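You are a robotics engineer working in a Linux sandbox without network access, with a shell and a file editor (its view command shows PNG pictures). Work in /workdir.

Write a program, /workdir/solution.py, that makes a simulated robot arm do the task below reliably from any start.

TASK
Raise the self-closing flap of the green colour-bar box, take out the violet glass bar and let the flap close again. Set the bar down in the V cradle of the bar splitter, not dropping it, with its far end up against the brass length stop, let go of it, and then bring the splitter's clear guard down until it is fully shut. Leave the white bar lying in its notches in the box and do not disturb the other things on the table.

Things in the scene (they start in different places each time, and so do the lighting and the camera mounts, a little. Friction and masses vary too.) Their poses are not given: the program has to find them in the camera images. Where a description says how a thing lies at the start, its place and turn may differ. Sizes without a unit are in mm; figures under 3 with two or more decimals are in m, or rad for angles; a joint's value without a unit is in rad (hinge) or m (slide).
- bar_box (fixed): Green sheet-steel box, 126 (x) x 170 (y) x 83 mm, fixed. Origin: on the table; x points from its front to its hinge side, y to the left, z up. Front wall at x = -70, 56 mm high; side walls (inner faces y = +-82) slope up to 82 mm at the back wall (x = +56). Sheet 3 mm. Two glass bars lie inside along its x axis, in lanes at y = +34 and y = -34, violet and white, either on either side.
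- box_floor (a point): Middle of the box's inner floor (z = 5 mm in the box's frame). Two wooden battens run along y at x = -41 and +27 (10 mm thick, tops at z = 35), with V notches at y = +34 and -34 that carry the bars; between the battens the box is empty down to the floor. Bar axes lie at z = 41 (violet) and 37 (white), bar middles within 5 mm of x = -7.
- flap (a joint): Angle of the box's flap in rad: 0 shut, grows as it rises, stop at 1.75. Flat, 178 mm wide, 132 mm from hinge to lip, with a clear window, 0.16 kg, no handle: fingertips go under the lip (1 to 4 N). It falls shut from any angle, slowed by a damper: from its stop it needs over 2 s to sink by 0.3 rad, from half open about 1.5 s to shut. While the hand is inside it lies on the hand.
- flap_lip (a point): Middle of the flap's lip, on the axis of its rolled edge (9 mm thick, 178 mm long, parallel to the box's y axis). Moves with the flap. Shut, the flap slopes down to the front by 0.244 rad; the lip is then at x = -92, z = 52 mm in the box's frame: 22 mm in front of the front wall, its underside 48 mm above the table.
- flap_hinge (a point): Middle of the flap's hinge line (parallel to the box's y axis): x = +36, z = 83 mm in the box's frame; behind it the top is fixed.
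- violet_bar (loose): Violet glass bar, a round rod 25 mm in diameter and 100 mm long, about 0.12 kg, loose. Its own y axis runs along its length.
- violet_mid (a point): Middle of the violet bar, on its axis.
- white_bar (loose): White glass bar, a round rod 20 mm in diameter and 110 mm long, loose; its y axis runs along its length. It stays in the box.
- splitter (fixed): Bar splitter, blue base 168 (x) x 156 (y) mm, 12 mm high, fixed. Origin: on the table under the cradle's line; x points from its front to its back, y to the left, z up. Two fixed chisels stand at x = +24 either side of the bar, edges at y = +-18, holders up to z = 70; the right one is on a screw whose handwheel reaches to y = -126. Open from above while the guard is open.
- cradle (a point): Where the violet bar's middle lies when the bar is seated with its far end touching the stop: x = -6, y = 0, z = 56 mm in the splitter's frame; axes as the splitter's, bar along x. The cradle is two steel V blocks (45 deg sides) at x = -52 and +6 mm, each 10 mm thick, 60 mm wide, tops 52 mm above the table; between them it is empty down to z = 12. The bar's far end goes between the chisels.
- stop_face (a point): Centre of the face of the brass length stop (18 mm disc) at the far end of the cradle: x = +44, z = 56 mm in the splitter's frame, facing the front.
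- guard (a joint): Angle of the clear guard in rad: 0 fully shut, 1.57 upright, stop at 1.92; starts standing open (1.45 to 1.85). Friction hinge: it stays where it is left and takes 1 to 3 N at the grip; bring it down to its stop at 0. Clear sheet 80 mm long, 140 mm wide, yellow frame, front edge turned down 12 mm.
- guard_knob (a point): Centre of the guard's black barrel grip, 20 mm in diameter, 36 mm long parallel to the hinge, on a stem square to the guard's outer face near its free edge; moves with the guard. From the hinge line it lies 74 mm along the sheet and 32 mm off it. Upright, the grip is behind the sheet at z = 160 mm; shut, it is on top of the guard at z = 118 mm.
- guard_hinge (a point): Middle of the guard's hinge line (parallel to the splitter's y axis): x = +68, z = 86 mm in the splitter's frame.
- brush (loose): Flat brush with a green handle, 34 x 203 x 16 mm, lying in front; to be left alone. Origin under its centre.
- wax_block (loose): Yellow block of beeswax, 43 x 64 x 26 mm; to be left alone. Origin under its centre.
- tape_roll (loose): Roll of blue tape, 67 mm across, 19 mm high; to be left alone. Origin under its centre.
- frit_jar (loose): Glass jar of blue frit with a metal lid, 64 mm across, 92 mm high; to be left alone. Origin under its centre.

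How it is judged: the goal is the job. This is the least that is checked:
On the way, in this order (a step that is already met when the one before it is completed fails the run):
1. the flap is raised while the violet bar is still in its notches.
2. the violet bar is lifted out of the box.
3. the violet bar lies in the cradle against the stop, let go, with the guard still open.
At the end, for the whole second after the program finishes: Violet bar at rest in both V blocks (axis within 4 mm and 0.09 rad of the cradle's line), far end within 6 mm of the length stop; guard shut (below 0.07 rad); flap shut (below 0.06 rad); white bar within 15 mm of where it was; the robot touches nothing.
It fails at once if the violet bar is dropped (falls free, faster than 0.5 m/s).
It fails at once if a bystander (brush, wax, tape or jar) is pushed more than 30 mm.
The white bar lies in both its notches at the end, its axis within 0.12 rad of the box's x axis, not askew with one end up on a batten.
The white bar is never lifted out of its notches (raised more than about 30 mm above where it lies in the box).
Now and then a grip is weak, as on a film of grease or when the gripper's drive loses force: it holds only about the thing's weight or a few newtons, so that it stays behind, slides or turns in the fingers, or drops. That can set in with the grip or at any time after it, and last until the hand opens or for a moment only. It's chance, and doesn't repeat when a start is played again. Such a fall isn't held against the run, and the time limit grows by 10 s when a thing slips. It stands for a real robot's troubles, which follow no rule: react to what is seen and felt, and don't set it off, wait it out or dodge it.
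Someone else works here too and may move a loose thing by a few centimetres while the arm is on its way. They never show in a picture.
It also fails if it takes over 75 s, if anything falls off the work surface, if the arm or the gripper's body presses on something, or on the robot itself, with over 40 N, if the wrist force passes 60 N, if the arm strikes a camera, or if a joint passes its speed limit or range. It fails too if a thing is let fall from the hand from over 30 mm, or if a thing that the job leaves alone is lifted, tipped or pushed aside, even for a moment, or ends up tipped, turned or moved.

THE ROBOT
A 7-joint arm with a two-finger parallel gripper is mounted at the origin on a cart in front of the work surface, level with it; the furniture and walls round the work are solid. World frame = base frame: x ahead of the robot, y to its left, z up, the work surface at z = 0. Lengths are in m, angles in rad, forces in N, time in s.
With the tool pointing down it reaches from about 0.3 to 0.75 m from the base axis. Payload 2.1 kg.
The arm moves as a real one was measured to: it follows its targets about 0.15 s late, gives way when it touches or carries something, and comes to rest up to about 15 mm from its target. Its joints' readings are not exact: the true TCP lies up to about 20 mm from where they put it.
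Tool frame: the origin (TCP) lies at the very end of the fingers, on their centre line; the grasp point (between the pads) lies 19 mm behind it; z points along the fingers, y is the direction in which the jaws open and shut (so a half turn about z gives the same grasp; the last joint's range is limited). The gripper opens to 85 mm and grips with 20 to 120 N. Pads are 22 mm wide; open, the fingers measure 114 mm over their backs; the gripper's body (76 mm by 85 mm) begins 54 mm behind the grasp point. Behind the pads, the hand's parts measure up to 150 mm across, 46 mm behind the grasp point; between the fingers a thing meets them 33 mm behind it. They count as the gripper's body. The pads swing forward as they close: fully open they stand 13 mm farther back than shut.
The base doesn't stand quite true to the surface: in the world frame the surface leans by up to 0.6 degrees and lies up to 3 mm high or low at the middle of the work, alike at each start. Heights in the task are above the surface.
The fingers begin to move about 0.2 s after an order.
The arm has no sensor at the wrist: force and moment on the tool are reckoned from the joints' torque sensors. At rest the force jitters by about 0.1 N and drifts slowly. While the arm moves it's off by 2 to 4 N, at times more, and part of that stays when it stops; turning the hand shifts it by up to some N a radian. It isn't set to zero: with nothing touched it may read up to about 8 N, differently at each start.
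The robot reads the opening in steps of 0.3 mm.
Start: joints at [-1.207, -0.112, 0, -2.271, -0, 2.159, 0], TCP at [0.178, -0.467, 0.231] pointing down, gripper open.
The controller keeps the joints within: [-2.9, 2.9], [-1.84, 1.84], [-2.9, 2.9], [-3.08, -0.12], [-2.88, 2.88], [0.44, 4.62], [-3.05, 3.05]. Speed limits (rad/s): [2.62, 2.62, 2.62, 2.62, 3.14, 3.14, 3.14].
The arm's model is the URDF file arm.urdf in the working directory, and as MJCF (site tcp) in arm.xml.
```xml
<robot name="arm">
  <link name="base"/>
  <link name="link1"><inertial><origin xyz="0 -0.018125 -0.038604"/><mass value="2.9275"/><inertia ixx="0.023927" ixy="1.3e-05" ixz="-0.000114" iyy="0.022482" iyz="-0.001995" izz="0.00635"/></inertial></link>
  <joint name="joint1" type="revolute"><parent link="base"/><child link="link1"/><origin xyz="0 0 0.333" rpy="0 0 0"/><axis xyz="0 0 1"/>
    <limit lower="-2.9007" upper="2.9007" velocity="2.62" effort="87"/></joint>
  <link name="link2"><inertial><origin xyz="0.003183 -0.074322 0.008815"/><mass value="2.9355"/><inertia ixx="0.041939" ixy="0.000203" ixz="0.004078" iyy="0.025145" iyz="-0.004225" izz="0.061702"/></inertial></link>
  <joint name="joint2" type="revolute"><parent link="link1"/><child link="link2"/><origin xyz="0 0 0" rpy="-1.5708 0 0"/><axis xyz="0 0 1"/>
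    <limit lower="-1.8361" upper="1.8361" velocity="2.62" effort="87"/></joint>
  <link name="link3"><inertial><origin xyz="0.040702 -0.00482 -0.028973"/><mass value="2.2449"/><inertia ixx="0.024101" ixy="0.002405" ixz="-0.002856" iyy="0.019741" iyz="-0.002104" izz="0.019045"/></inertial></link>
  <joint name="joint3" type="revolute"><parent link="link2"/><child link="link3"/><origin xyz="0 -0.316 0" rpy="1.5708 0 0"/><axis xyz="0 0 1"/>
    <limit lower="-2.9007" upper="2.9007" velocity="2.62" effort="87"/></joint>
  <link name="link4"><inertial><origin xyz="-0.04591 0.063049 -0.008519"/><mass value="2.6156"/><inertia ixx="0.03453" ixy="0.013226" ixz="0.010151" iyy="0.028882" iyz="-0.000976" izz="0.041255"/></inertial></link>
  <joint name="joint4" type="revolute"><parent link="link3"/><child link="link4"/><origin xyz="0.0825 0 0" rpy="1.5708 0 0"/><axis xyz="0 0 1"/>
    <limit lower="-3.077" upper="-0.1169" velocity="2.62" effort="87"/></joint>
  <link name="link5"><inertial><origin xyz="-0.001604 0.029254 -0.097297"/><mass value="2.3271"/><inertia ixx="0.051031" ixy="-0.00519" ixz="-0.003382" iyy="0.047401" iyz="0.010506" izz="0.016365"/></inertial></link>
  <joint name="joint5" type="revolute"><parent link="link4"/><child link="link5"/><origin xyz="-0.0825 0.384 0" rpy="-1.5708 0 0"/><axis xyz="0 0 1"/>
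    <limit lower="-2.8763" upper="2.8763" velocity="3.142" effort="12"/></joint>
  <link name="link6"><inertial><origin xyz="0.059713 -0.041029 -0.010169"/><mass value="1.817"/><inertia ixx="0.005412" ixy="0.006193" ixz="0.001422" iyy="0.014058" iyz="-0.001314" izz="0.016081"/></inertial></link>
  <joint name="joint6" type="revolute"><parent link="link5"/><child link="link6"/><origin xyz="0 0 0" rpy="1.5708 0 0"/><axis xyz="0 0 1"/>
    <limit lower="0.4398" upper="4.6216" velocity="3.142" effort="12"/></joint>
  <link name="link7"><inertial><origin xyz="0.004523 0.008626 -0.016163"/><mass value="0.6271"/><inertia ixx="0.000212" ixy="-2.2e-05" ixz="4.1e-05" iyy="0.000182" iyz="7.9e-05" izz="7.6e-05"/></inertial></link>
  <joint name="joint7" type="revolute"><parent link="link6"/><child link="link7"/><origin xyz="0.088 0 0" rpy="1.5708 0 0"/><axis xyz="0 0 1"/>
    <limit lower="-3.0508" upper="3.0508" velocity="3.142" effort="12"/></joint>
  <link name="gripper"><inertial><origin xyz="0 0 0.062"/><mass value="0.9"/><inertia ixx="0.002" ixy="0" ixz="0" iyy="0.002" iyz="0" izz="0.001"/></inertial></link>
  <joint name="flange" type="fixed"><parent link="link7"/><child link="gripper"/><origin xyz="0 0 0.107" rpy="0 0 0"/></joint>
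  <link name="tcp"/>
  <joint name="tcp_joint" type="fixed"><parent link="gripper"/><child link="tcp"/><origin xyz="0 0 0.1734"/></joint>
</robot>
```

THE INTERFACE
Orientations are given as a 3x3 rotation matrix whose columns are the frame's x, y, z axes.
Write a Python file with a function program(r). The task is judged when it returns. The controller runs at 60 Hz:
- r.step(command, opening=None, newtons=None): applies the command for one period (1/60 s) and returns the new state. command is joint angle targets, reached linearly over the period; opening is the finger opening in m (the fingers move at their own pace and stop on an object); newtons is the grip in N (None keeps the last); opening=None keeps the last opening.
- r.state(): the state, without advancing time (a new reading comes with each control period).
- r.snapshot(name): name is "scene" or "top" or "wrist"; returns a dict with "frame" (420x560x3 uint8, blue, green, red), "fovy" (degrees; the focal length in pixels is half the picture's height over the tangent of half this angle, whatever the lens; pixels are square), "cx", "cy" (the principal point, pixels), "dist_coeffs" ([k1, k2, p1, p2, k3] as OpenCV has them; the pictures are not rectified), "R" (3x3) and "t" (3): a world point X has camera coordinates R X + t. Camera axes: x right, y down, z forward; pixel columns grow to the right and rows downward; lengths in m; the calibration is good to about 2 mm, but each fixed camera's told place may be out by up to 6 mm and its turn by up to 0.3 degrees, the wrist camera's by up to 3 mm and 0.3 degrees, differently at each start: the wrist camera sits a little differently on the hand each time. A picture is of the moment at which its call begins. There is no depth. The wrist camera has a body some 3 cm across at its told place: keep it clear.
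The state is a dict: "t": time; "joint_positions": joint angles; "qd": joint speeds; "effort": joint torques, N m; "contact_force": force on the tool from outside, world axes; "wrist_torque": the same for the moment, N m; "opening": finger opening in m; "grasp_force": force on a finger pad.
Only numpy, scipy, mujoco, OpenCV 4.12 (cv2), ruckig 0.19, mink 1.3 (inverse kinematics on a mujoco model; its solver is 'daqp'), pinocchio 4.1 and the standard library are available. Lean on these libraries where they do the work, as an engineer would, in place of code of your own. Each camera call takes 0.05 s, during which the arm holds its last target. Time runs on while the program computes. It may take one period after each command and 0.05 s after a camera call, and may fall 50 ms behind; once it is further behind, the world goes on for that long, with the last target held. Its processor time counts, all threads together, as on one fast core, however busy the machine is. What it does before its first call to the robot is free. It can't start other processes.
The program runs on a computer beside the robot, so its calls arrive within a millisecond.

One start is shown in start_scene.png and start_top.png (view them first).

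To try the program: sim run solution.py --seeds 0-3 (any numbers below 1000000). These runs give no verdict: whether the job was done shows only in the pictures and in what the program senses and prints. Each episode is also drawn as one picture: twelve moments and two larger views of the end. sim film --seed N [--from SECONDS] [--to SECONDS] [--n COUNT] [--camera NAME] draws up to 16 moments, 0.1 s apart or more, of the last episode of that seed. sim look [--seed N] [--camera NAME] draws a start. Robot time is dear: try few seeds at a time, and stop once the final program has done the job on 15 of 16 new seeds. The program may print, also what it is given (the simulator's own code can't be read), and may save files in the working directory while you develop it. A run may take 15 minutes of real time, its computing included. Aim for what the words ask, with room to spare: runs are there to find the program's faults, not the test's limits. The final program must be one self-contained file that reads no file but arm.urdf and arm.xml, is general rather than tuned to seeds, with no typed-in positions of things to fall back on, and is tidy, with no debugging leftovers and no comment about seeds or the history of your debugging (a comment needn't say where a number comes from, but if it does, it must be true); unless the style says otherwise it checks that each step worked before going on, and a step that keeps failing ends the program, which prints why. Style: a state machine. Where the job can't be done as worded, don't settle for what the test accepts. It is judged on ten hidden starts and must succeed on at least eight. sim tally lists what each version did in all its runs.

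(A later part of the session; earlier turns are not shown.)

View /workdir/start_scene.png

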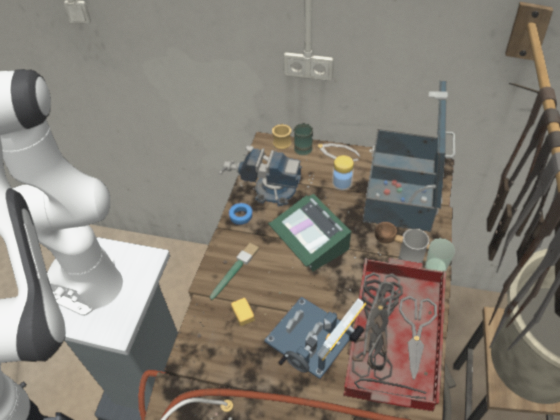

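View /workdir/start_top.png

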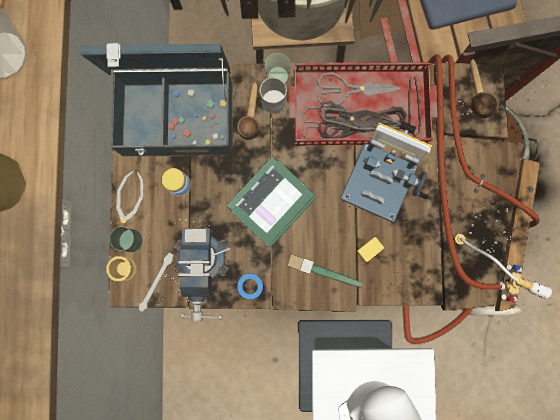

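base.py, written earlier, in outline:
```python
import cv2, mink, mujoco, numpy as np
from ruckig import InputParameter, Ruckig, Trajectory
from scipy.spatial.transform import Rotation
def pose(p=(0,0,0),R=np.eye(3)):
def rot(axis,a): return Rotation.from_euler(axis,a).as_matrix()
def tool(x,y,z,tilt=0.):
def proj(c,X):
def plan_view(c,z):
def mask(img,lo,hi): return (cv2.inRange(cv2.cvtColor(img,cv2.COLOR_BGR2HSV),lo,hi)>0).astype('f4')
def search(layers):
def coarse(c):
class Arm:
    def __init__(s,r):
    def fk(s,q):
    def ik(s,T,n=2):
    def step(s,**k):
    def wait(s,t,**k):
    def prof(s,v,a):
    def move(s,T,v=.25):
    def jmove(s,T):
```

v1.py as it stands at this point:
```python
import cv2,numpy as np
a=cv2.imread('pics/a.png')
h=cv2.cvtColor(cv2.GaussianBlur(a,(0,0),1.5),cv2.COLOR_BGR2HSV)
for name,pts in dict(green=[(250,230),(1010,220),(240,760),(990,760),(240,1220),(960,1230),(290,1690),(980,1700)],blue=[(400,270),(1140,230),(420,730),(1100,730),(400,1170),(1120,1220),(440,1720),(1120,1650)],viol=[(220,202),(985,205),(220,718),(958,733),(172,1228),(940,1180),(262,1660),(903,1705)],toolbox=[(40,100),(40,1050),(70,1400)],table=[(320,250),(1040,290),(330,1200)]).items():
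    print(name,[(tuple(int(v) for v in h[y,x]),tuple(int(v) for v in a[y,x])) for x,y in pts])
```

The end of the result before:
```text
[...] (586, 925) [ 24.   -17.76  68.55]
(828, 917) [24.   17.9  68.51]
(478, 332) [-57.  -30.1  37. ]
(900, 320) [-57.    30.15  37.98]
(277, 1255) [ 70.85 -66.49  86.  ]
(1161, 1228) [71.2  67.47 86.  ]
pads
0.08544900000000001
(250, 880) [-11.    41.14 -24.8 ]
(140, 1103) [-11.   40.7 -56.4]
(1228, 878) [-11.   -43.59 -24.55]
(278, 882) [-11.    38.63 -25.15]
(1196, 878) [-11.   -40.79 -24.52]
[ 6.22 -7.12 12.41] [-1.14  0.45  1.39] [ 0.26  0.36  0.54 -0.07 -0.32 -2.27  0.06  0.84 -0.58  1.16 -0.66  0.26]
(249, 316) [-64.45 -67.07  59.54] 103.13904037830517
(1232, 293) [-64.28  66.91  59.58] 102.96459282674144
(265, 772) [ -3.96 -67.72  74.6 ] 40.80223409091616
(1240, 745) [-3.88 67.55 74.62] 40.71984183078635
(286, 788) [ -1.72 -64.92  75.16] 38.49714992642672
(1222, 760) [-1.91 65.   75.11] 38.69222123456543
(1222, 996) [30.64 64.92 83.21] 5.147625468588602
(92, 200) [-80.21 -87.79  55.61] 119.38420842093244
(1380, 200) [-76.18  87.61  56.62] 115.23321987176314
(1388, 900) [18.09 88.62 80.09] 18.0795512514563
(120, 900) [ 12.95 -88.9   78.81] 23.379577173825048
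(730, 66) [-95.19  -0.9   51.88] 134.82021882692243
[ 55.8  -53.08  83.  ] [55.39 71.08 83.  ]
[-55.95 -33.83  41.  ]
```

```bash
cd /workdir; cat > t.py <<'E'
from base import *
import time
np.set_printoptions(precision=2,suppress=True,linewidth=150)
m=mujoco.MjModel.from_xml_path('arm.xml');c=mink.Configuration(m)
task=mink.FrameTask('tcp','site',1.,.3);lim=[mink.ConfigurationLimit(m,min_distance_from_limits=.05)]
def run(B,w,damp):
    post=mink.PostureTask(m,w);post.set_target(np.zeros(7))
    def ik(T,q,n):
        c.update(q);task.set_target(mink.SE3.from_matrix(T))
        for _ in range(n): c.integrate_inplace(mink.solve_ik(c,[task,post],1.,'daqp',damp,limits=lim),1.)
        return c.q.copy(),np.linalg.norm(task.compute_error(c)[:3])
    way=[(0,0,140,0),(-36,34,90,18),(-130,0,70,52),(-84,0,24,52),(-85,0,90,48),(-45,0,165,35),(5,0,192,18),(-36,34,90,18),(-18,34,30,18),(-30,34,60,0),(-120,34,150,0)]
    q,_=ik(B@tool(*way[0]),np.array([.5,.3,0,-1.8,0,2.2,-.3]),50)
    for a,b in zip(way,way[1:]):
        Q=[q];E=0
        for u in np.linspace(0,1,21)[1:]:
            q,e=ik(B@tool(*(np.array(a)*(1-u)+u*np.array(b))),q,4);Q.append(q);E=max(E,e)
        print(b,q,'rate %.2f err %.2f'%(abs(np.diff(Q,axis=0)).max()*20,E*1000))
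for B in [pose((.528,.296,0),rot('z',.95)),pose((.59,.26,0),rot('z',1.0))]:
  for w in ([0,0,2e-3,0,4e-3,0,0],[2e-3,0,2e-3,0,4e-3,0,0]):
    t=time.time();run(B,np.array(w),1e-4);print(time.time()-t)
E
python3 t.py
```

```text
(-36, 34, 90, 18) [ 0.2   0.19  0.32 -2.45  0.3   2.9  -0.72] rate 0.91 err 0.02
(-130, 0, 70, 52) [-1.18  0.91  1.08 -2.84 -0.23  3.64 -1.16] rate 3.71 err 0.09
(-84, 0, 24, 52) [-0.94  1.08  0.98 -2.69 -0.11  3.72 -1.28] rate 0.57 err 0.02
(-85, 0, 90, 48) [-1.02  0.76  1.16 -2.76 -0.11  3.58 -1.  ] rate 0.34 err 0.02
(-45, 0, 165, 35) [-1.18  0.38  1.53 -2.6  -0.06  3.11 -0.64] rate 0.52 err 0.06
(5, 0, 192, 18) [-0.4   0.15  0.88 -2.23  0.06  2.61 -0.53] rate 1.53 err 0.08
(-36, 34, 90, 18) [ 0.03  0.2   0.49 -2.45  0.19  2.91 -0.64] rate 1.04 err 0.02
(-18, 34, 30, 18) [ 0.13  0.4   0.38 -2.39  0.03  3.04 -0.52] rate 0.26 err 0.02
(-30, 34, 60, 0) [ 0.49  0.34  0.05 -2.17 -0.03  2.51 -0.39] rate 0.53 err 0.00
(-120, 34, 150, 0) [ 0.48 -0.04 -0.01 -2.42 -0.    2.38 -0.48] rate 0.38 err 0.00
0.16522741317749023
(-36, 34, 90, 18) [ 0.07  0.2   0.44 -2.45  0.22  2.91 -0.66] rate 0.70 err 0.02
(-130, 0, 70, 52) [-1.16  0.89  1.05 -2.84 -0.31  3.64 -1.08] rate 3.06 err 0.07
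(-84, 0, 24, 52) [-0.91  1.04  0.94 -2.68 -0.2   3.73 -1.18] rate 0.51 err 0.04
(-85, 0, 90, 48) [-1.01  0.74  1.13 -2.76 -0.18  3.58 -0.93] rate 0.32 err 0.04
(-45, 0, 165, 35) [-1.18  0.38  1.53 -2.6  -0.06  3.11 -0.64] rate 0.52 err 0.10
(5, 0, 192, 18) [-0.22  0.12  0.71 -2.23  0.12  2.6  -0.58] rate 2.11 err 0.13
(-36, 34, 90, 18) [ 0.04  0.2   0.48 -2.45  0.2   2.91 -0.64] rate 1.06 err 0.02
(-18, 34, 30, 18) [ 0.12  0.4   0.38 -2.39  0.02  3.04 -0.51] rate 0.29 err 0.02
(-30, 34, 60, 0) [ 0.37  0.35  0.17 -2.17 -0.1   2.51 -0.34] rate 0.53 err 0.00
(-120, 34, 150, 0) [ 0.25 -0.04  0.22 -2.42  0.01  2.38 -0.49] rate 0.39 err 0.00
0.1473088264465332
(-36, 34, 90, 18) [ 0.03  0.29  0.37 -2.3   0.25  2.81 -0.86] rate 0.83 err 0.01
(-130, 0, 70, 52) [-1.29  1.    1.15 -2.64 -0.13  3.34 -1.34] rate 2.55 err 0.04
(-84, 0, 24, 52) [-1.06  1.11  1.03 -2.51 -0.07  3.44 -1.4 ] rate 0.34 err 0.01
(-85, 0, 90, 48) [-1.12  0.86  1.18 -2.57 -0.06  3.32 -1.19] rate 0.27 err 0.01
(-45, 0, 165, 35) [-1.05  0.46  1.32 -2.42  0.    2.97 -0.86] rate 0.47 err 0.03
(5, 0, 192, 18) [-0.23  0.26  0.62 -2.06  0.06  2.53 -0.69] rate 1.08 err 0.04
(-36, 34, 90, 18) [-0.08  0.3   0.47 -2.3   0.16  2.82 -0.79] rate 0.60 err 0.01
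(-18, 34, 30, 18) [-0.01  0.48  0.4  -2.24  0.05  2.93 -0.71] rate 0.20 err 0.01
(-30, 34, 60, 0) [ 0.39  0.43  0.05 -2.03 -0.03  2.46 -0.54] rate 0.48 err 0.00
(-120, 34, 150, 0) [ 0.35  0.08 -0.01 -2.27  0.    2.35 -0.66] rate 0.36 err 0.00
0.16267013549804688
(-36, 34, 90, 18) [-0.02  0.29  0.42 -2.3   0.21  2.82 -0.83] rate 0.65 err 0.01
(-130, 0, 70, 52) [-1.29  1.    1.15 -2.64 -0.14  3.34 -1.33] rate 2.33 err 0.04
(-84, 0, 24, 52) [-1.05  1.11  1.03 -2.51 -0.1   3.44 -1.38] rate 0.31 err 0.03
(-85, 0, 90, 48) [-1.12  0.86  1.17 -2.57 -0.07  3.32 -1.18] rate 0.27 err 0.03
(-45, 0, 165, 35) [-1.04  0.46  1.31 -2.42  0.04  2.97 -0.89] rate 0.47 err 0.06
(5, 0, 192, 18) [-0.1   0.24  0.49 -2.06  0.13  2.53 -0.73] rate 1.33 err 0.07
(-36, 34, 90, 18) [-0.06  0.3   0.45 -2.3   0.18  2.82 -0.81] rate 0.45 err 0.01
(-18, 34, 30, 18) [-0.    0.48  0.4  -2.24  0.05  2.93 -0.72] rate 0.20 err 0.01
(-30, 34, 60, 0) [ 0.31  0.43  0.13 -2.03 -0.08  2.46 -0.51] rate 0.48 err 0.00
(-120, 34, 150, 0) [ 0.19  0.08  0.15 -2.27 -0.02  2.35 -0.64] rate 0.36 err 0.00
0.11903882026672363
```

```bash
cd /workdir; cat > plot.py <<'E'
import cv2,numpy as np
def plot(t,panels,fn,W=1600,H=170):
    out=[];t=np.array(t)
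    for name,ys in panels:
        ys=np.array(ys,float).reshape(len(t),-1);im=np.full((H,W,3),255,'u1');lo,hi=ys.min(),ys.max()+1e-9
        X=(t-t[0])/(t[-1]-t[0])*(W-1);Y=lambda y:H-5-(y-lo)/(hi-lo)*(H-10)
        for s in np.arange(np.ceil(t[0]),t[-1]):
            x=int((s-t[0])/(t[-1]-t[0])*(W-1));cv2.line(im,(x,0),(x,H),(225,)*3);cv2.putText(im,'%d'%s,(x,H-2),0,.35,(0,0,0))
        cv2.line(im,(0,int(Y(0))),(W,int(Y(0))),(150,)*3)
        for y,c in zip(ys.T,[(0,0,255),(0,150,0),(255,0,0),(0,0,0),(200,0,200),(0,180,180),(180,180,0)]): cv2.polylines(im,[np.c_[X,Y(y)].astype('i4')],False,c,1,cv2.LINE_AA)
        cv2.putText(im,'%s %.3g..%.3g'%(name,lo,hi),(5,14),0,.5,(0,0,0));im[-1]=0;out.append(im)
    cv2.imwrite(fn,np.vstack(out))
E
cat > t.py <<'E'
from base import *
from plot import plot
import glob,pickle
np.set_printoptions(precision=4,suppress=True,linewidth=150)
for f in sorted(glob.glob('data/p1_*')):
    L=pickle.load(open(f,'rb'))['log']
    c=np.array([l[0]+l[1] for l in L]);q=np.array([l[2]['joint_positions'] for l in L]);qd=np.array([l[2]['qd'] for l in L]);t=np.array([l[2]['t'] for l in L])
    qa=np.gradient(cv2.GaussianBlur(qd,(1,9),0),axis=0)*60
    P=[]
    for j in range(7):
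        k=abs(qd[:,j])>.015;A=np.c_[qd[:,j],np.sign(qd[:,j]),qa[:,j],0*t+1];e=c[:,j]-q[:,j]
        x=np.linalg.lstsq(A[k],e[k],rcond=None)[0];print(j,x,np.std(e[k]-A[k]@x))
        P.append((f'j{j}',np.c_[np.clip(1000*(e-x[0]*qd[:,j]-x[2]*qa[:,j]),-20,20),np.clip(qd[:,j]*30,-20,20)]))
plot(t,P+[('F',[l[2]['contact_force'] for l in L])],'pics/a.png')
E
python3 t.py
```

View /workdir/pics/a.png

```text
0 [0.1321 0.0146 0.0107 0.0016] 0.01796251102650672
1 [ 0.1471  0.0136  0.0194 -0.0079] 0.016782369582682626
2 [ 0.1251  0.0136  0.0109 -0.0095] 0.023791828438585863
3 [ 0.1524  0.0218  0.0144 -0.0028] 0.020548633801386287
4 [ 0.3531 -0.0137  0.0166 -0.0038] 0.15525631299856943
5 [ 0.1477  0.0317  0.0137 -0.0077] 0.017577723350706686
6 [ 0.3559 -0.0188  0.0192 -0.0215] 0.13390435542790466
0 [0.14   0.0126 0.0112 0.0001] 0.013758497417895348
1 [ 0.1394  0.0157  0.0181 -0.0067] 0.016166513103602672
2 [ 0.1414  0.0126  0.0104 -0.0075] 0.014978215984774274
3 [ 0.1549  0.0234  0.0155 -0.0028] 0.015717527948697487
4 [0.1882 0.0157 0.0116 0.0019] 0.03219011604367303
5 [ 0.153   0.031   0.0135 -0.0071] 0.014495739729939628
6 [ 0.1852  0.0182  0.0116 -0.0135] 0.03897731668064247
```

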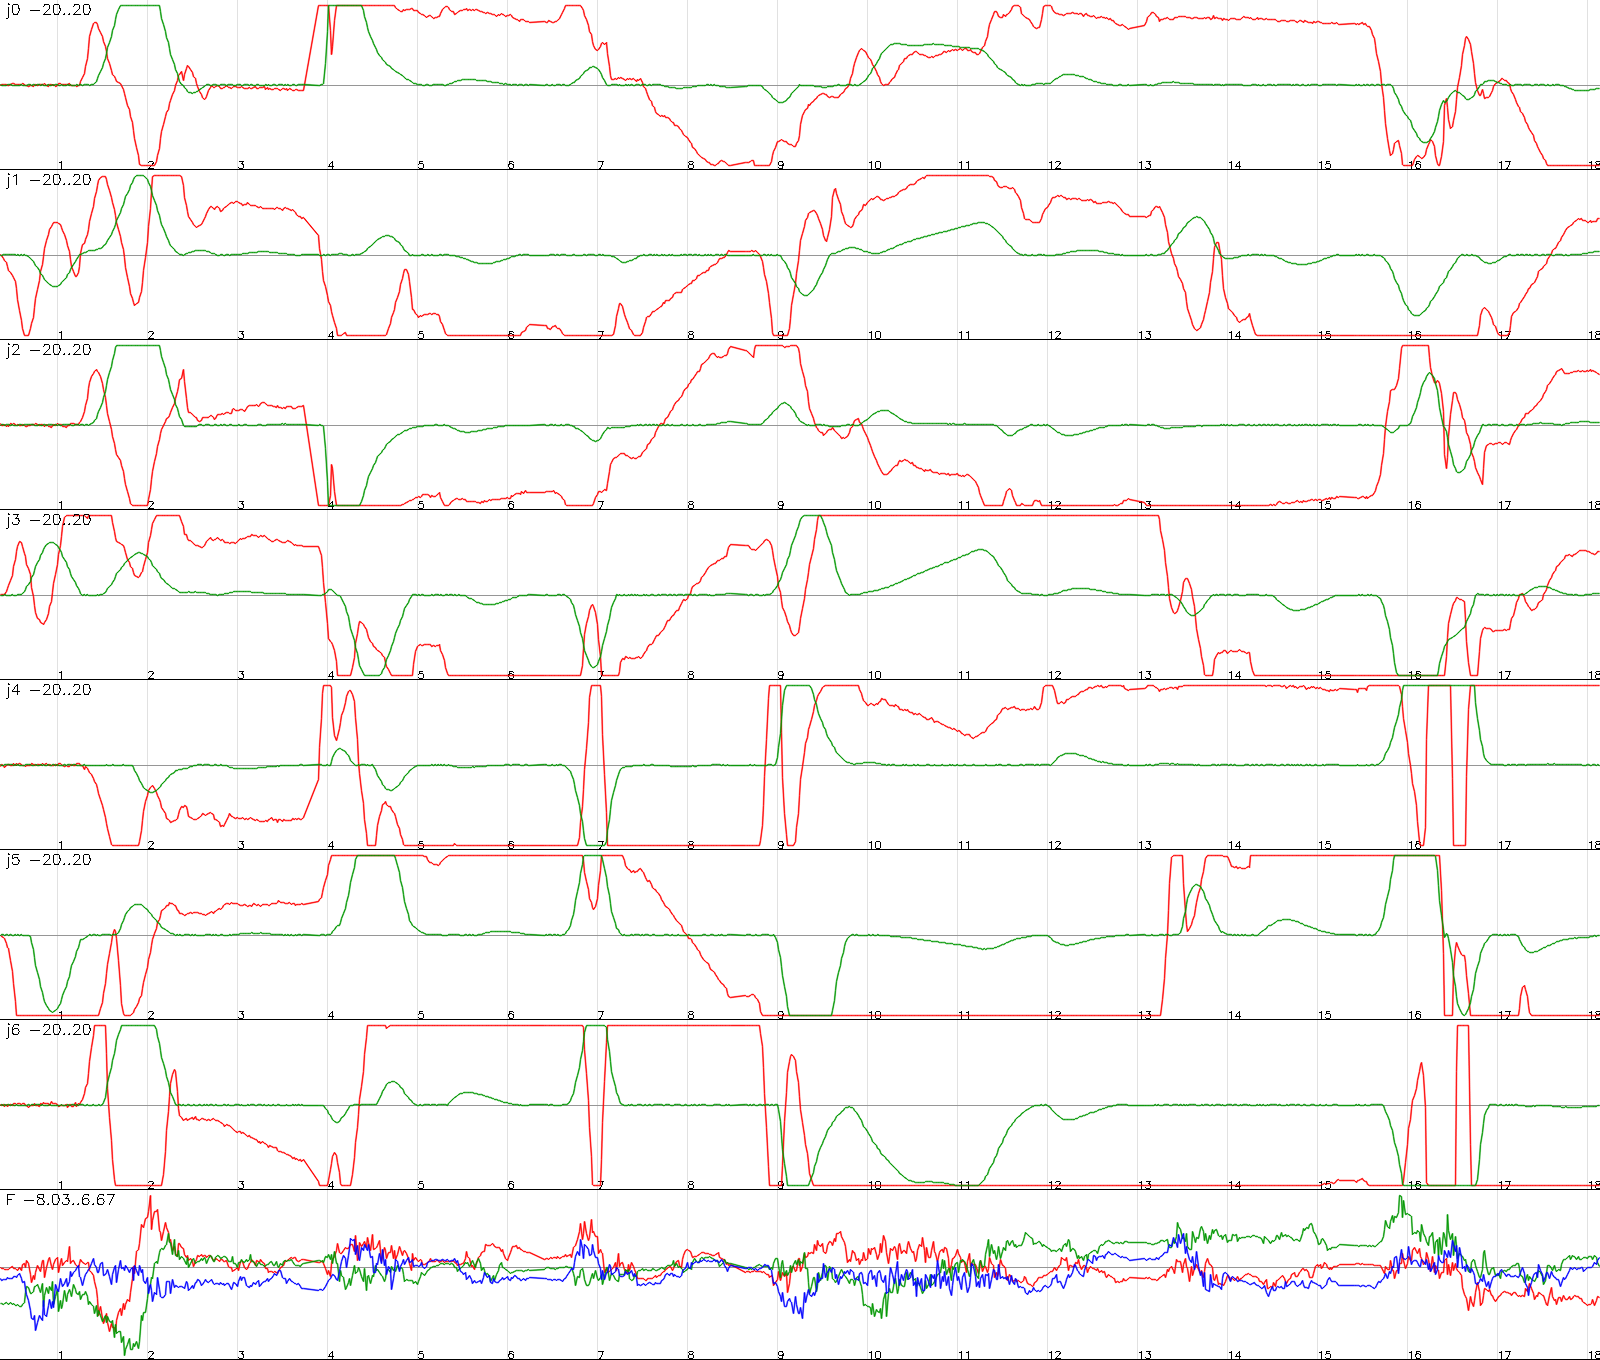

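```bash
cd /workdir; cat > t.py <<'E'
from base import *
from plot import plot
import glob,pickle
from scipy.signal import lfilter
np.set_printoptions(precision=4,suppress=True,linewidth=150)
m=mujoco.MjModel.from_xml_path('arm.xml');d=mujoco.MjData(m)
for f in sorted(glob.glob('data/p1_*')):
    L=pickle.load(open(f,'rb'))['log']
    t0=np.array([l[2]['t'] for l in L]);t=np.arange(t0[0],15.5,DT)
    I=lambda a,tt=t:np.array([np.interp(tt,t0,x) for x in np.array(a).T]).T
    q=I([l[2]['joint_positions'] for l in L]);qd=I([l[2]['qd'] for l in L])
    qa=np.gradient(cv2.GaussianBlur(qd,(1,5),0),axis=0)*60
    Ma=[]
    for a,b in zip(q,qa):
        d.qpos[:]=a;mujoco.mj_forward(m,d);r=np.zeros(7);mujoco.mj_mulM(m,d,r,b);Ma.append(r)
    Ma=np.array(Ma);P=[]
    for j in range(7):
        best=(9,)
        for dl in np.arange(0,.12,.008):
          for tau in (1e-3,.02,.04,.06,.08):
            c=I([l[0]+l[1] for l in L],t-dl)[:,j];al=np.exp(-DT/tau);c=c[0]+lfilter([1-al],[1,-al],c-c[0])
            k=(abs(qd[:,j])>.015);A=np.c_[qd[:,j],np.sign(qd[:,j]),Ma[:,j],0*t+1];e=c-q[:,j]
            x=np.linalg.lstsq(A[k],e[k],rcond=None)[0];s=np.std(e[k]-A[k]@x)
            if s<best[0]: best=(s,dl,tau,x,e-x[0]*qd[:,j]-x[2]*Ma[:,j])
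        print(j,np.array(best[:3]),best[3],1/best[3][2]);P.append((f'j{j}',np.c_[np.clip(1000*best[4],-50,50),np.clip(qd[:,j]*100,-20,20)]))
plot(t,P,'pics/a.png')
E
python3 t.py
```

View /workdir/pics/a.png

```text
0 [0.0142 0.112  0.08  ] [-0.0216  0.0105  0.0026 -0.0016] 380.2083384813733
1 [0.0117 0.112  0.08  ] [-0.0237  0.0126  0.0032 -0.0063] 311.97139720400116
2 [0.0112 0.112  0.08  ] [-0.0196  0.0072  0.0022 -0.014 ] 462.8813025362776
3 [0.0129 0.048  0.08  ] [ 0.0361  0.0224  0.0018 -0.0002] 547.0027188600789
4 [0.0051 0.112  0.001 ] [ 0.0615  0.0185 -0.0143  0.0001] -69.68703148842093
5 [0.0101 0.112  0.001 ] [ 0.056   0.0299 -0.0474 -0.0117] -21.104961362034288
6 [0.0194 0.112  0.08  ] [-0.021   0.024   0.0946 -0.0075] 10.572136646087833
0 [0.0138 0.112  0.08  ] [-0.0188  0.0105  0.0028 -0.0024] 353.92173451421917
1 [0.0105 0.064  0.08  ] [ 0.0058  0.0147  0.0041 -0.0047] 245.0579978375373
2 [0.012 0.112 0.08 ] [-0.0198  0.0094  0.002  -0.0126] 508.51988661166723
3 [0.0121 0.072  0.04  ] [ 0.0464  0.0244  0.0009 -0.001 ] 1158.4726219178701
4 [0.0045 0.096  0.001 ] [0.0739 0.0196 0.0018 0.0007] 559.3071525646845
5 [0.0111 0.112  0.001 ] [ 0.0557  0.0298 -0.038  -0.0111] -26.28928086296639
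6 [0.0187 0.072  0.08  ] [ 0.0191  0.0262  0.111  -0.0103] 9.004957207796043
```

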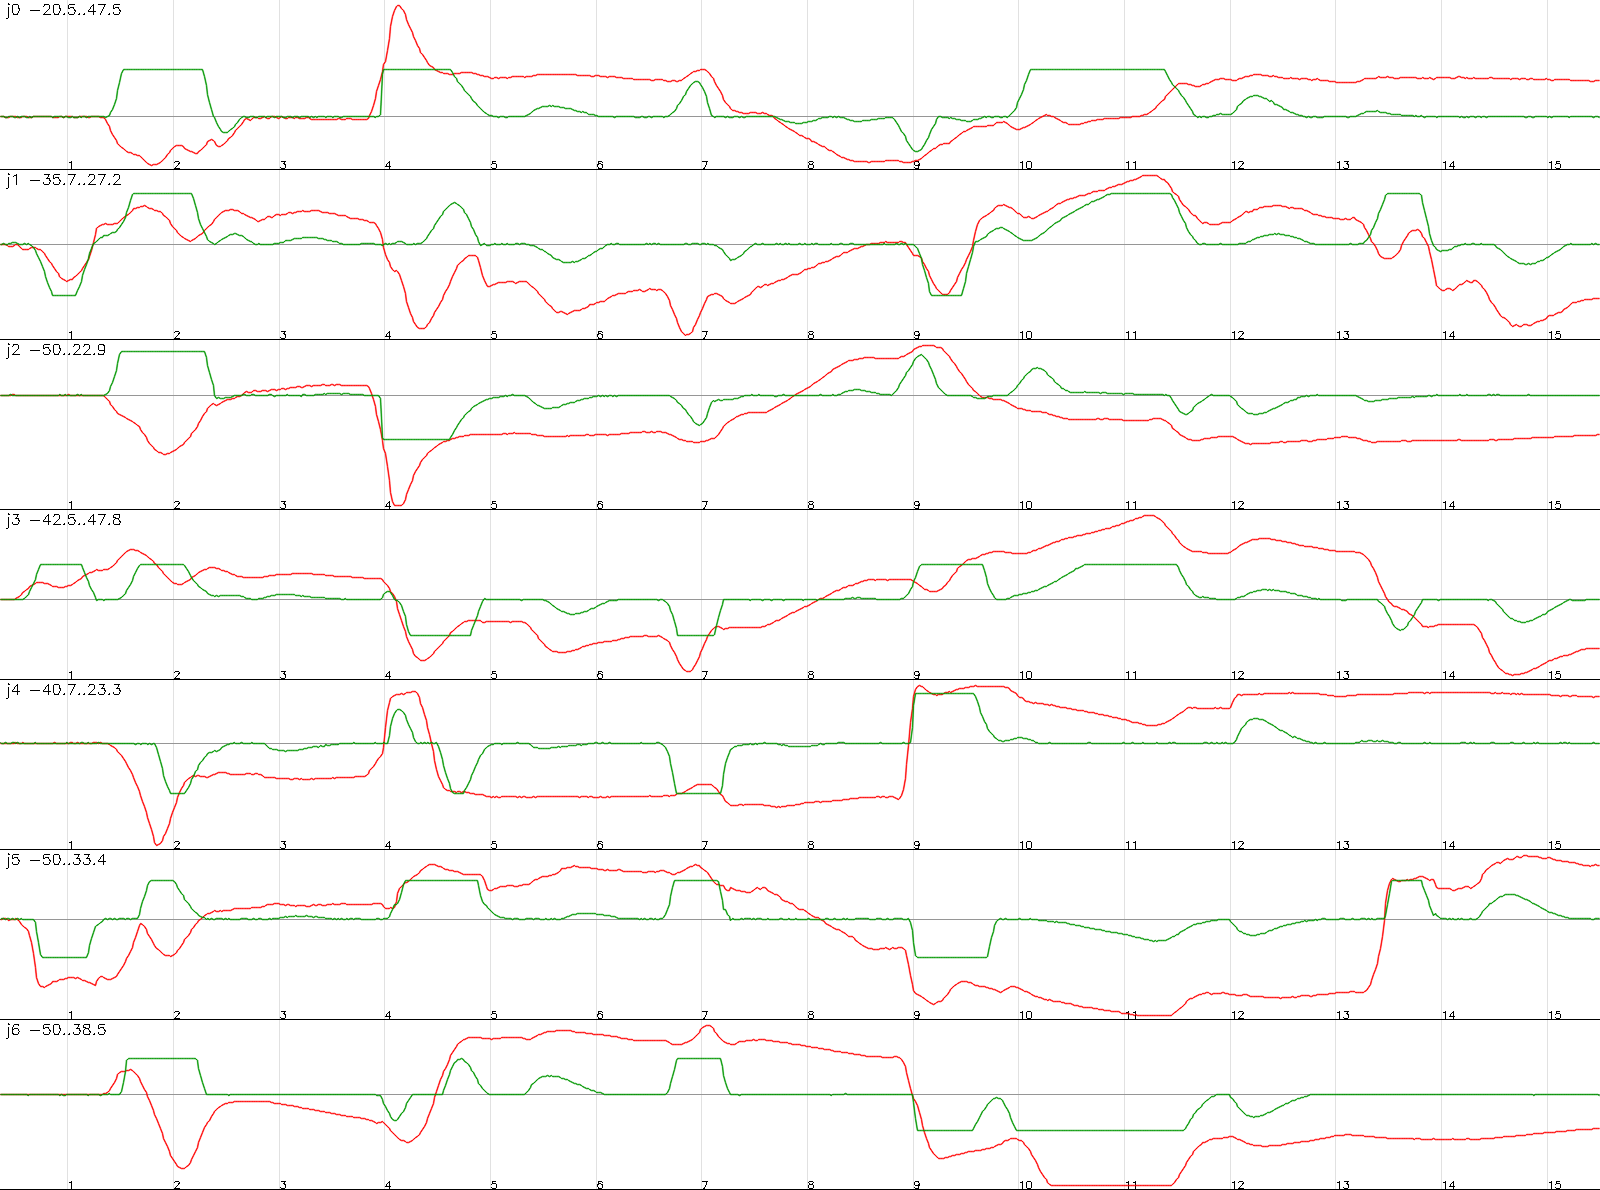

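```bash
cd /workdir; cat > t.py <<'E'
from base import *
from plot import plot
import glob,pickle
from scipy.signal import lfilter
np.set_printoptions(precision=3,suppress=True,linewidth=170)
m=mujoco.MjModel.from_xml_path('arm.xml');d=mujoco.MjData(m);m.opt.gravity[:]=0
for f in sorted(glob.glob('data/p1_*')):
  L=pickle.load(open(f,'rb'))['log']
  t0=np.array([l[2]['t'] for l in L]);t=np.arange(t0[0],15.5,DT)
  I=lambda a,tt=t:np.array([np.interp(tt,t0,x) for x in np.array(a).T]).T
  q=I([l[2]['joint_positions'] for l in L]);qd=I([l[2]['qd'] for l in L])
  qa=np.gradient(cv2.GaussianBlur(qd,(1,3),0),axis=0)*60
  for off in (0,.107,.17,.28):
    Ma=[];Jp=[];Jr=[]
    for a,v,b in zip(q,qd,qa):
        d.qpos[:]=a;d.qvel[:]=v;mujoco.mj_forward(m,d);r=np.zeros(7);mujoco.mj_mulM(m,d,r,b);Ma.append(r)
        jp=np.zeros((3,7));jr=jp.copy();mujoco.mj_jac(m,d,jp,jr,d.xpos[7]+off*d.xmat[7].reshape(3,3)[:,2],7);Jp.append(jp.T@jp);Jr.append(jr.T@jr)
    Ma,Jp,Jr=map(np.array,(Ma,Jp,Jr));mv=lambda A,x:np.einsum('nij,nj->ni',A,x)
    for dl in (0,.017,.033,.05):
        e=I([l[0]+l[1] for l in L],t-dl)-q;dg=lambda x:x[:,:,None]*np.eye(7)
        A=np.concatenate([dg(e),mv(Jp,e)[...,None],mv(Jr,e)[...,None],-dg(qd),-mv(Jp,qd)[...,None],-mv(Jr,qd)[...,None],-dg(np.sign(qd)),dg(0*e+1)],2)
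        k=abs(qd)>.015;Kq=np.array([40,30,50,25,35,25,10.])
        y=Ma-e*Kq;x=np.linalg.lstsq(A[k][:,7:],y[k],rcond=None)[0];print(off,dl,'%.3f'%np.std(y[k]-A[k][:,7:]@x),x)
E
python3 t.py
```

```text
0 0 0.698 [328.12    1.377   6.531   3.108   8.026   5.142   5.676   3.495   1.38   34.533   0.636   0.661   1.089   0.784   0.942   0.592   0.876   0.311  -0.198   0.664   0.005
  -0.254  -0.024   0.221  -0.029]
0 0.017 0.619 [395.258   3.729   6.174   2.998   7.464   5.127   5.285   3.19    1.271  36.826   0.954   0.644   1.185   0.758   0.913   0.58    0.91    0.341  -0.14    0.805   0.04
  -0.31   -0.028   0.207  -0.023]
0 0.033 0.559 [471.949   5.864   5.801   2.957   6.889   5.146   4.878   2.88    1.164  38.446   1.166   0.629   1.29    0.721   0.892   0.577   0.944   0.369  -0.075   0.965   0.086
  -0.375  -0.032   0.189  -0.015]
0 0.05 0.525 [568.384   7.711   5.356   3.01    6.226   5.203   4.409   2.526   1.041  39.02    1.248   0.616   1.414   0.666   0.884   0.581   0.977   0.39    0.011   1.168   0.152
  -0.458  -0.035   0.165  -0.002]
0.107 0 0.615 [338.258   3.31    6.541   3.299   7.871   4.832   5.271   3.445   1.387  34.919   0.997   0.75    1.022   0.843   0.971   0.745   0.792   0.343  -0.133   0.758   0.053
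  -0.34   -0.043   0.163  -0.038]
0.107 0.017 0.506 [408.668   6.071   6.193   3.214   7.281   4.765   4.847   3.13    1.283  37.265   1.353   0.746   1.104   0.834   0.944   0.737   0.816   0.38   -0.069   0.914   0.083
  -0.408  -0.044   0.144  -0.034]
0.107 0.033 0.402 [490.117   8.688   5.829   3.199   6.674   4.727   4.404   2.811   1.182  38.971   1.602   0.747   1.195   0.818   0.926   0.738   0.839   0.414   0.003   1.093   0.121
  -0.487  -0.043   0.121  -0.028]
0.107 0.05 0.301 [594.367  11.179   5.396   3.281   5.971   4.721   3.894   2.447   1.068  39.669   1.727   0.756   1.303   0.787   0.921   0.745   0.858   0.445   0.1     1.321   0.178
  -0.589  -0.038   0.09   -0.018]
0.17 0 0.599 [339.834   2.824   6.53    3.315   7.809   4.494   5.025   3.484   1.41   34.583   0.978   0.803   0.984   0.85    0.958   0.868   0.784   0.333  -0.08    0.799   0.102
  -0.399  -0.06    0.134  -0.056]
0.17 0.017 0.489 [409.47    5.212   6.176   3.231   7.208   4.361   4.589   3.175   1.307  36.771   1.289   0.806   1.056   0.846   0.93    0.867   0.804   0.363  -0.012   0.958   0.133
  -0.473  -0.06    0.113  -0.053]
0.17 0.033 0.383 [489.349   7.335   5.805   3.212   6.59    4.249   4.136   2.864   1.206  38.268   1.488   0.816   1.132   0.835   0.911   0.874   0.821   0.389   0.066   1.138   0.173
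  -0.557  -0.057   0.088  -0.049]
0.17 0.05 0.280 [590.375   9.143   5.36    3.285   5.875   4.15    3.618   2.511   1.09   38.667   1.557   0.835   1.22    0.811   0.903   0.888   0.832   0.409   0.168   1.367   0.231
  -0.664  -0.05    0.056  -0.04 ]
0.28 0 0.625 [337.762  -1.14    6.478   3.164   7.76    3.634   4.604   3.684   1.482  33.386   0.495   0.895   0.93    0.815   0.889   1.136   0.84    0.257   0.036   0.846   0.222
  -0.516  -0.103   0.092  -0.109]
0.28 0.017 0.535 [403.124  -0.479   6.097   3.051   7.152   3.346   4.169   3.406   1.377  35.14    0.612   0.908   0.98    0.81    0.857   1.15    0.855   0.259   0.113   1.001   0.262
  -0.597  -0.102   0.069  -0.108]
0.28 0.033 0.463 [475.678  -0.501   5.691   2.998   6.532   3.065   3.73    3.128   1.268  36.067   0.605   0.928   1.029   0.797   0.836   1.17    0.863   0.251   0.2     1.172   0.31
  -0.686  -0.097   0.044  -0.105]
0.28 0.05 0.419 [563.346  -1.478   5.201   3.014   5.819   2.763   3.241   2.814   1.136  35.685   0.465   0.959   1.076   0.771   0.825   1.194   0.862   0.229   0.309   1.38    0.375
  -0.791  -0.086   0.015  -0.097]
0 0 0.696 [317.939   5.511   6.523   2.584   8.034   4.637   5.401   3.583   1.417  34.194   1.12    0.718   1.141   0.848   0.871   0.715   0.969   0.41   -0.147   0.58   -0.013
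  -0.249  -0.069   0.207   0.055]
0 0.017 0.608 [384.254   8.135   6.166   2.344   7.473   4.627   4.994   3.274   1.323  36.5     1.441   0.706   1.262   0.818   0.838   0.71    1.009   0.436  -0.094   0.719   0.02
  -0.312  -0.074   0.193   0.05 ]
0 0.033 0.538 [459.953  10.492   5.794   2.163   6.901   4.647   4.579   2.961   1.231  38.144   1.637   0.695   1.392   0.777   0.813   0.711   1.049   0.458  -0.036   0.877   0.059
  -0.385  -0.078   0.176   0.049]
0 0.05 0.493 [555.125  12.486   5.351   2.047   6.242   4.702   4.11    2.603   1.127  38.767   1.678   0.683   1.546   0.72    0.801   0.718   1.085   0.474   0.036   1.076   0.113
  -0.476  -0.08    0.151   0.057]
0.107 0 0.618 [335.679   5.775   6.524   3.018   7.866   4.446   5.223   3.516   1.411  35.24    1.279   0.779   1.037   0.894   0.95    0.761   0.847   0.412  -0.077   0.72    0.063
  -0.336  -0.05    0.156   0.018]
0.107 0.017 0.503 [406.813   8.484   6.176   2.853   7.272   4.407   4.791   3.192   1.316  37.614   1.623   0.774   1.137   0.88    0.929   0.754   0.869   0.439  -0.021   0.882   0.095
  -0.413  -0.052   0.137   0.007]
0.107 0.033 0.391 [488.907  10.965   5.814   2.751   6.663   4.396   4.349   2.864   1.224  39.322   1.848   0.771   1.247   0.857   0.918   0.754   0.888   0.462   0.041   1.067   0.133
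  -0.501  -0.053   0.114   0.001]
0.107 0.05 0.278 [593.626  13.171   5.383   2.729   5.957   4.419   3.848   2.491   1.12   39.982   1.93    0.771   1.377   0.82    0.922   0.758   0.9     0.481   0.12    1.303   0.184
  -0.613  -0.049   0.083   0.001]
0.17 0 0.602 [341.916   4.405   6.516   3.146   7.79    4.148   5.118   3.552   1.393  35.356   1.129   0.813   0.982   0.901   0.969   0.82    0.816   0.389  -0.024   0.787   0.123
  -0.401  -0.041   0.13   -0.009]
0.17 0.017 0.486 [413.302   6.543   6.165   3.007   7.179   4.048   4.679   3.234   1.293  37.603   1.409   0.811   1.067   0.892   0.953   0.816   0.828   0.408   0.034   0.956   0.158
  -0.485  -0.043   0.108  -0.02 ]
0.17 0.033 0.373 [494.978   8.305   5.798   2.931   6.553   3.968   4.232   2.914   1.193  39.117   1.567   0.812   1.158   0.875   0.949   0.819   0.836   0.422   0.098   1.148   0.197
  -0.58   -0.042   0.083  -0.026]
0.17 0.05 0.261 [597.832   9.562   5.361   2.935   5.827   3.903   3.727   2.551   1.077  39.465   1.578   0.817   1.262   0.845   0.96    0.828   0.833   0.428   0.177   1.389   0.249
  -0.699  -0.037   0.05   -0.026]
0.28 0 0.628 [346.596  -0.992   6.484   3.107   7.702   3.275   4.95    3.772   1.338  34.906   0.378   0.868   0.904   0.872   0.954   0.977   0.837   0.303   0.086   0.869   0.253
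  -0.536  -0.031   0.092  -0.06 ]
0.28 0.017 0.536 [414.874  -0.972   6.113   2.974   7.073   3.005   4.522   3.491   1.216  36.761   0.41    0.868   0.96    0.864   0.947   0.987   0.836   0.292   0.147   1.04    0.294
  -0.63   -0.033   0.069  -0.067]
0.28 0.033 0.463 [490.376  -1.798   5.72    2.902   6.431   2.742   4.093   3.211   1.088  37.72    0.307   0.871   1.014   0.848   0.954   1.004   0.826   0.271   0.212   1.227   0.339
  -0.732  -0.031   0.043  -0.067]
0.28 0.05 0.421 [580.98   -3.824   5.249   2.895   5.692   2.459   3.618   2.894   0.936  37.258   0.061   0.876   1.067   0.822   0.977   1.026   0.799   0.234   0.289   1.451   0.393
  -0.851  -0.024   0.012  -0.059]
```

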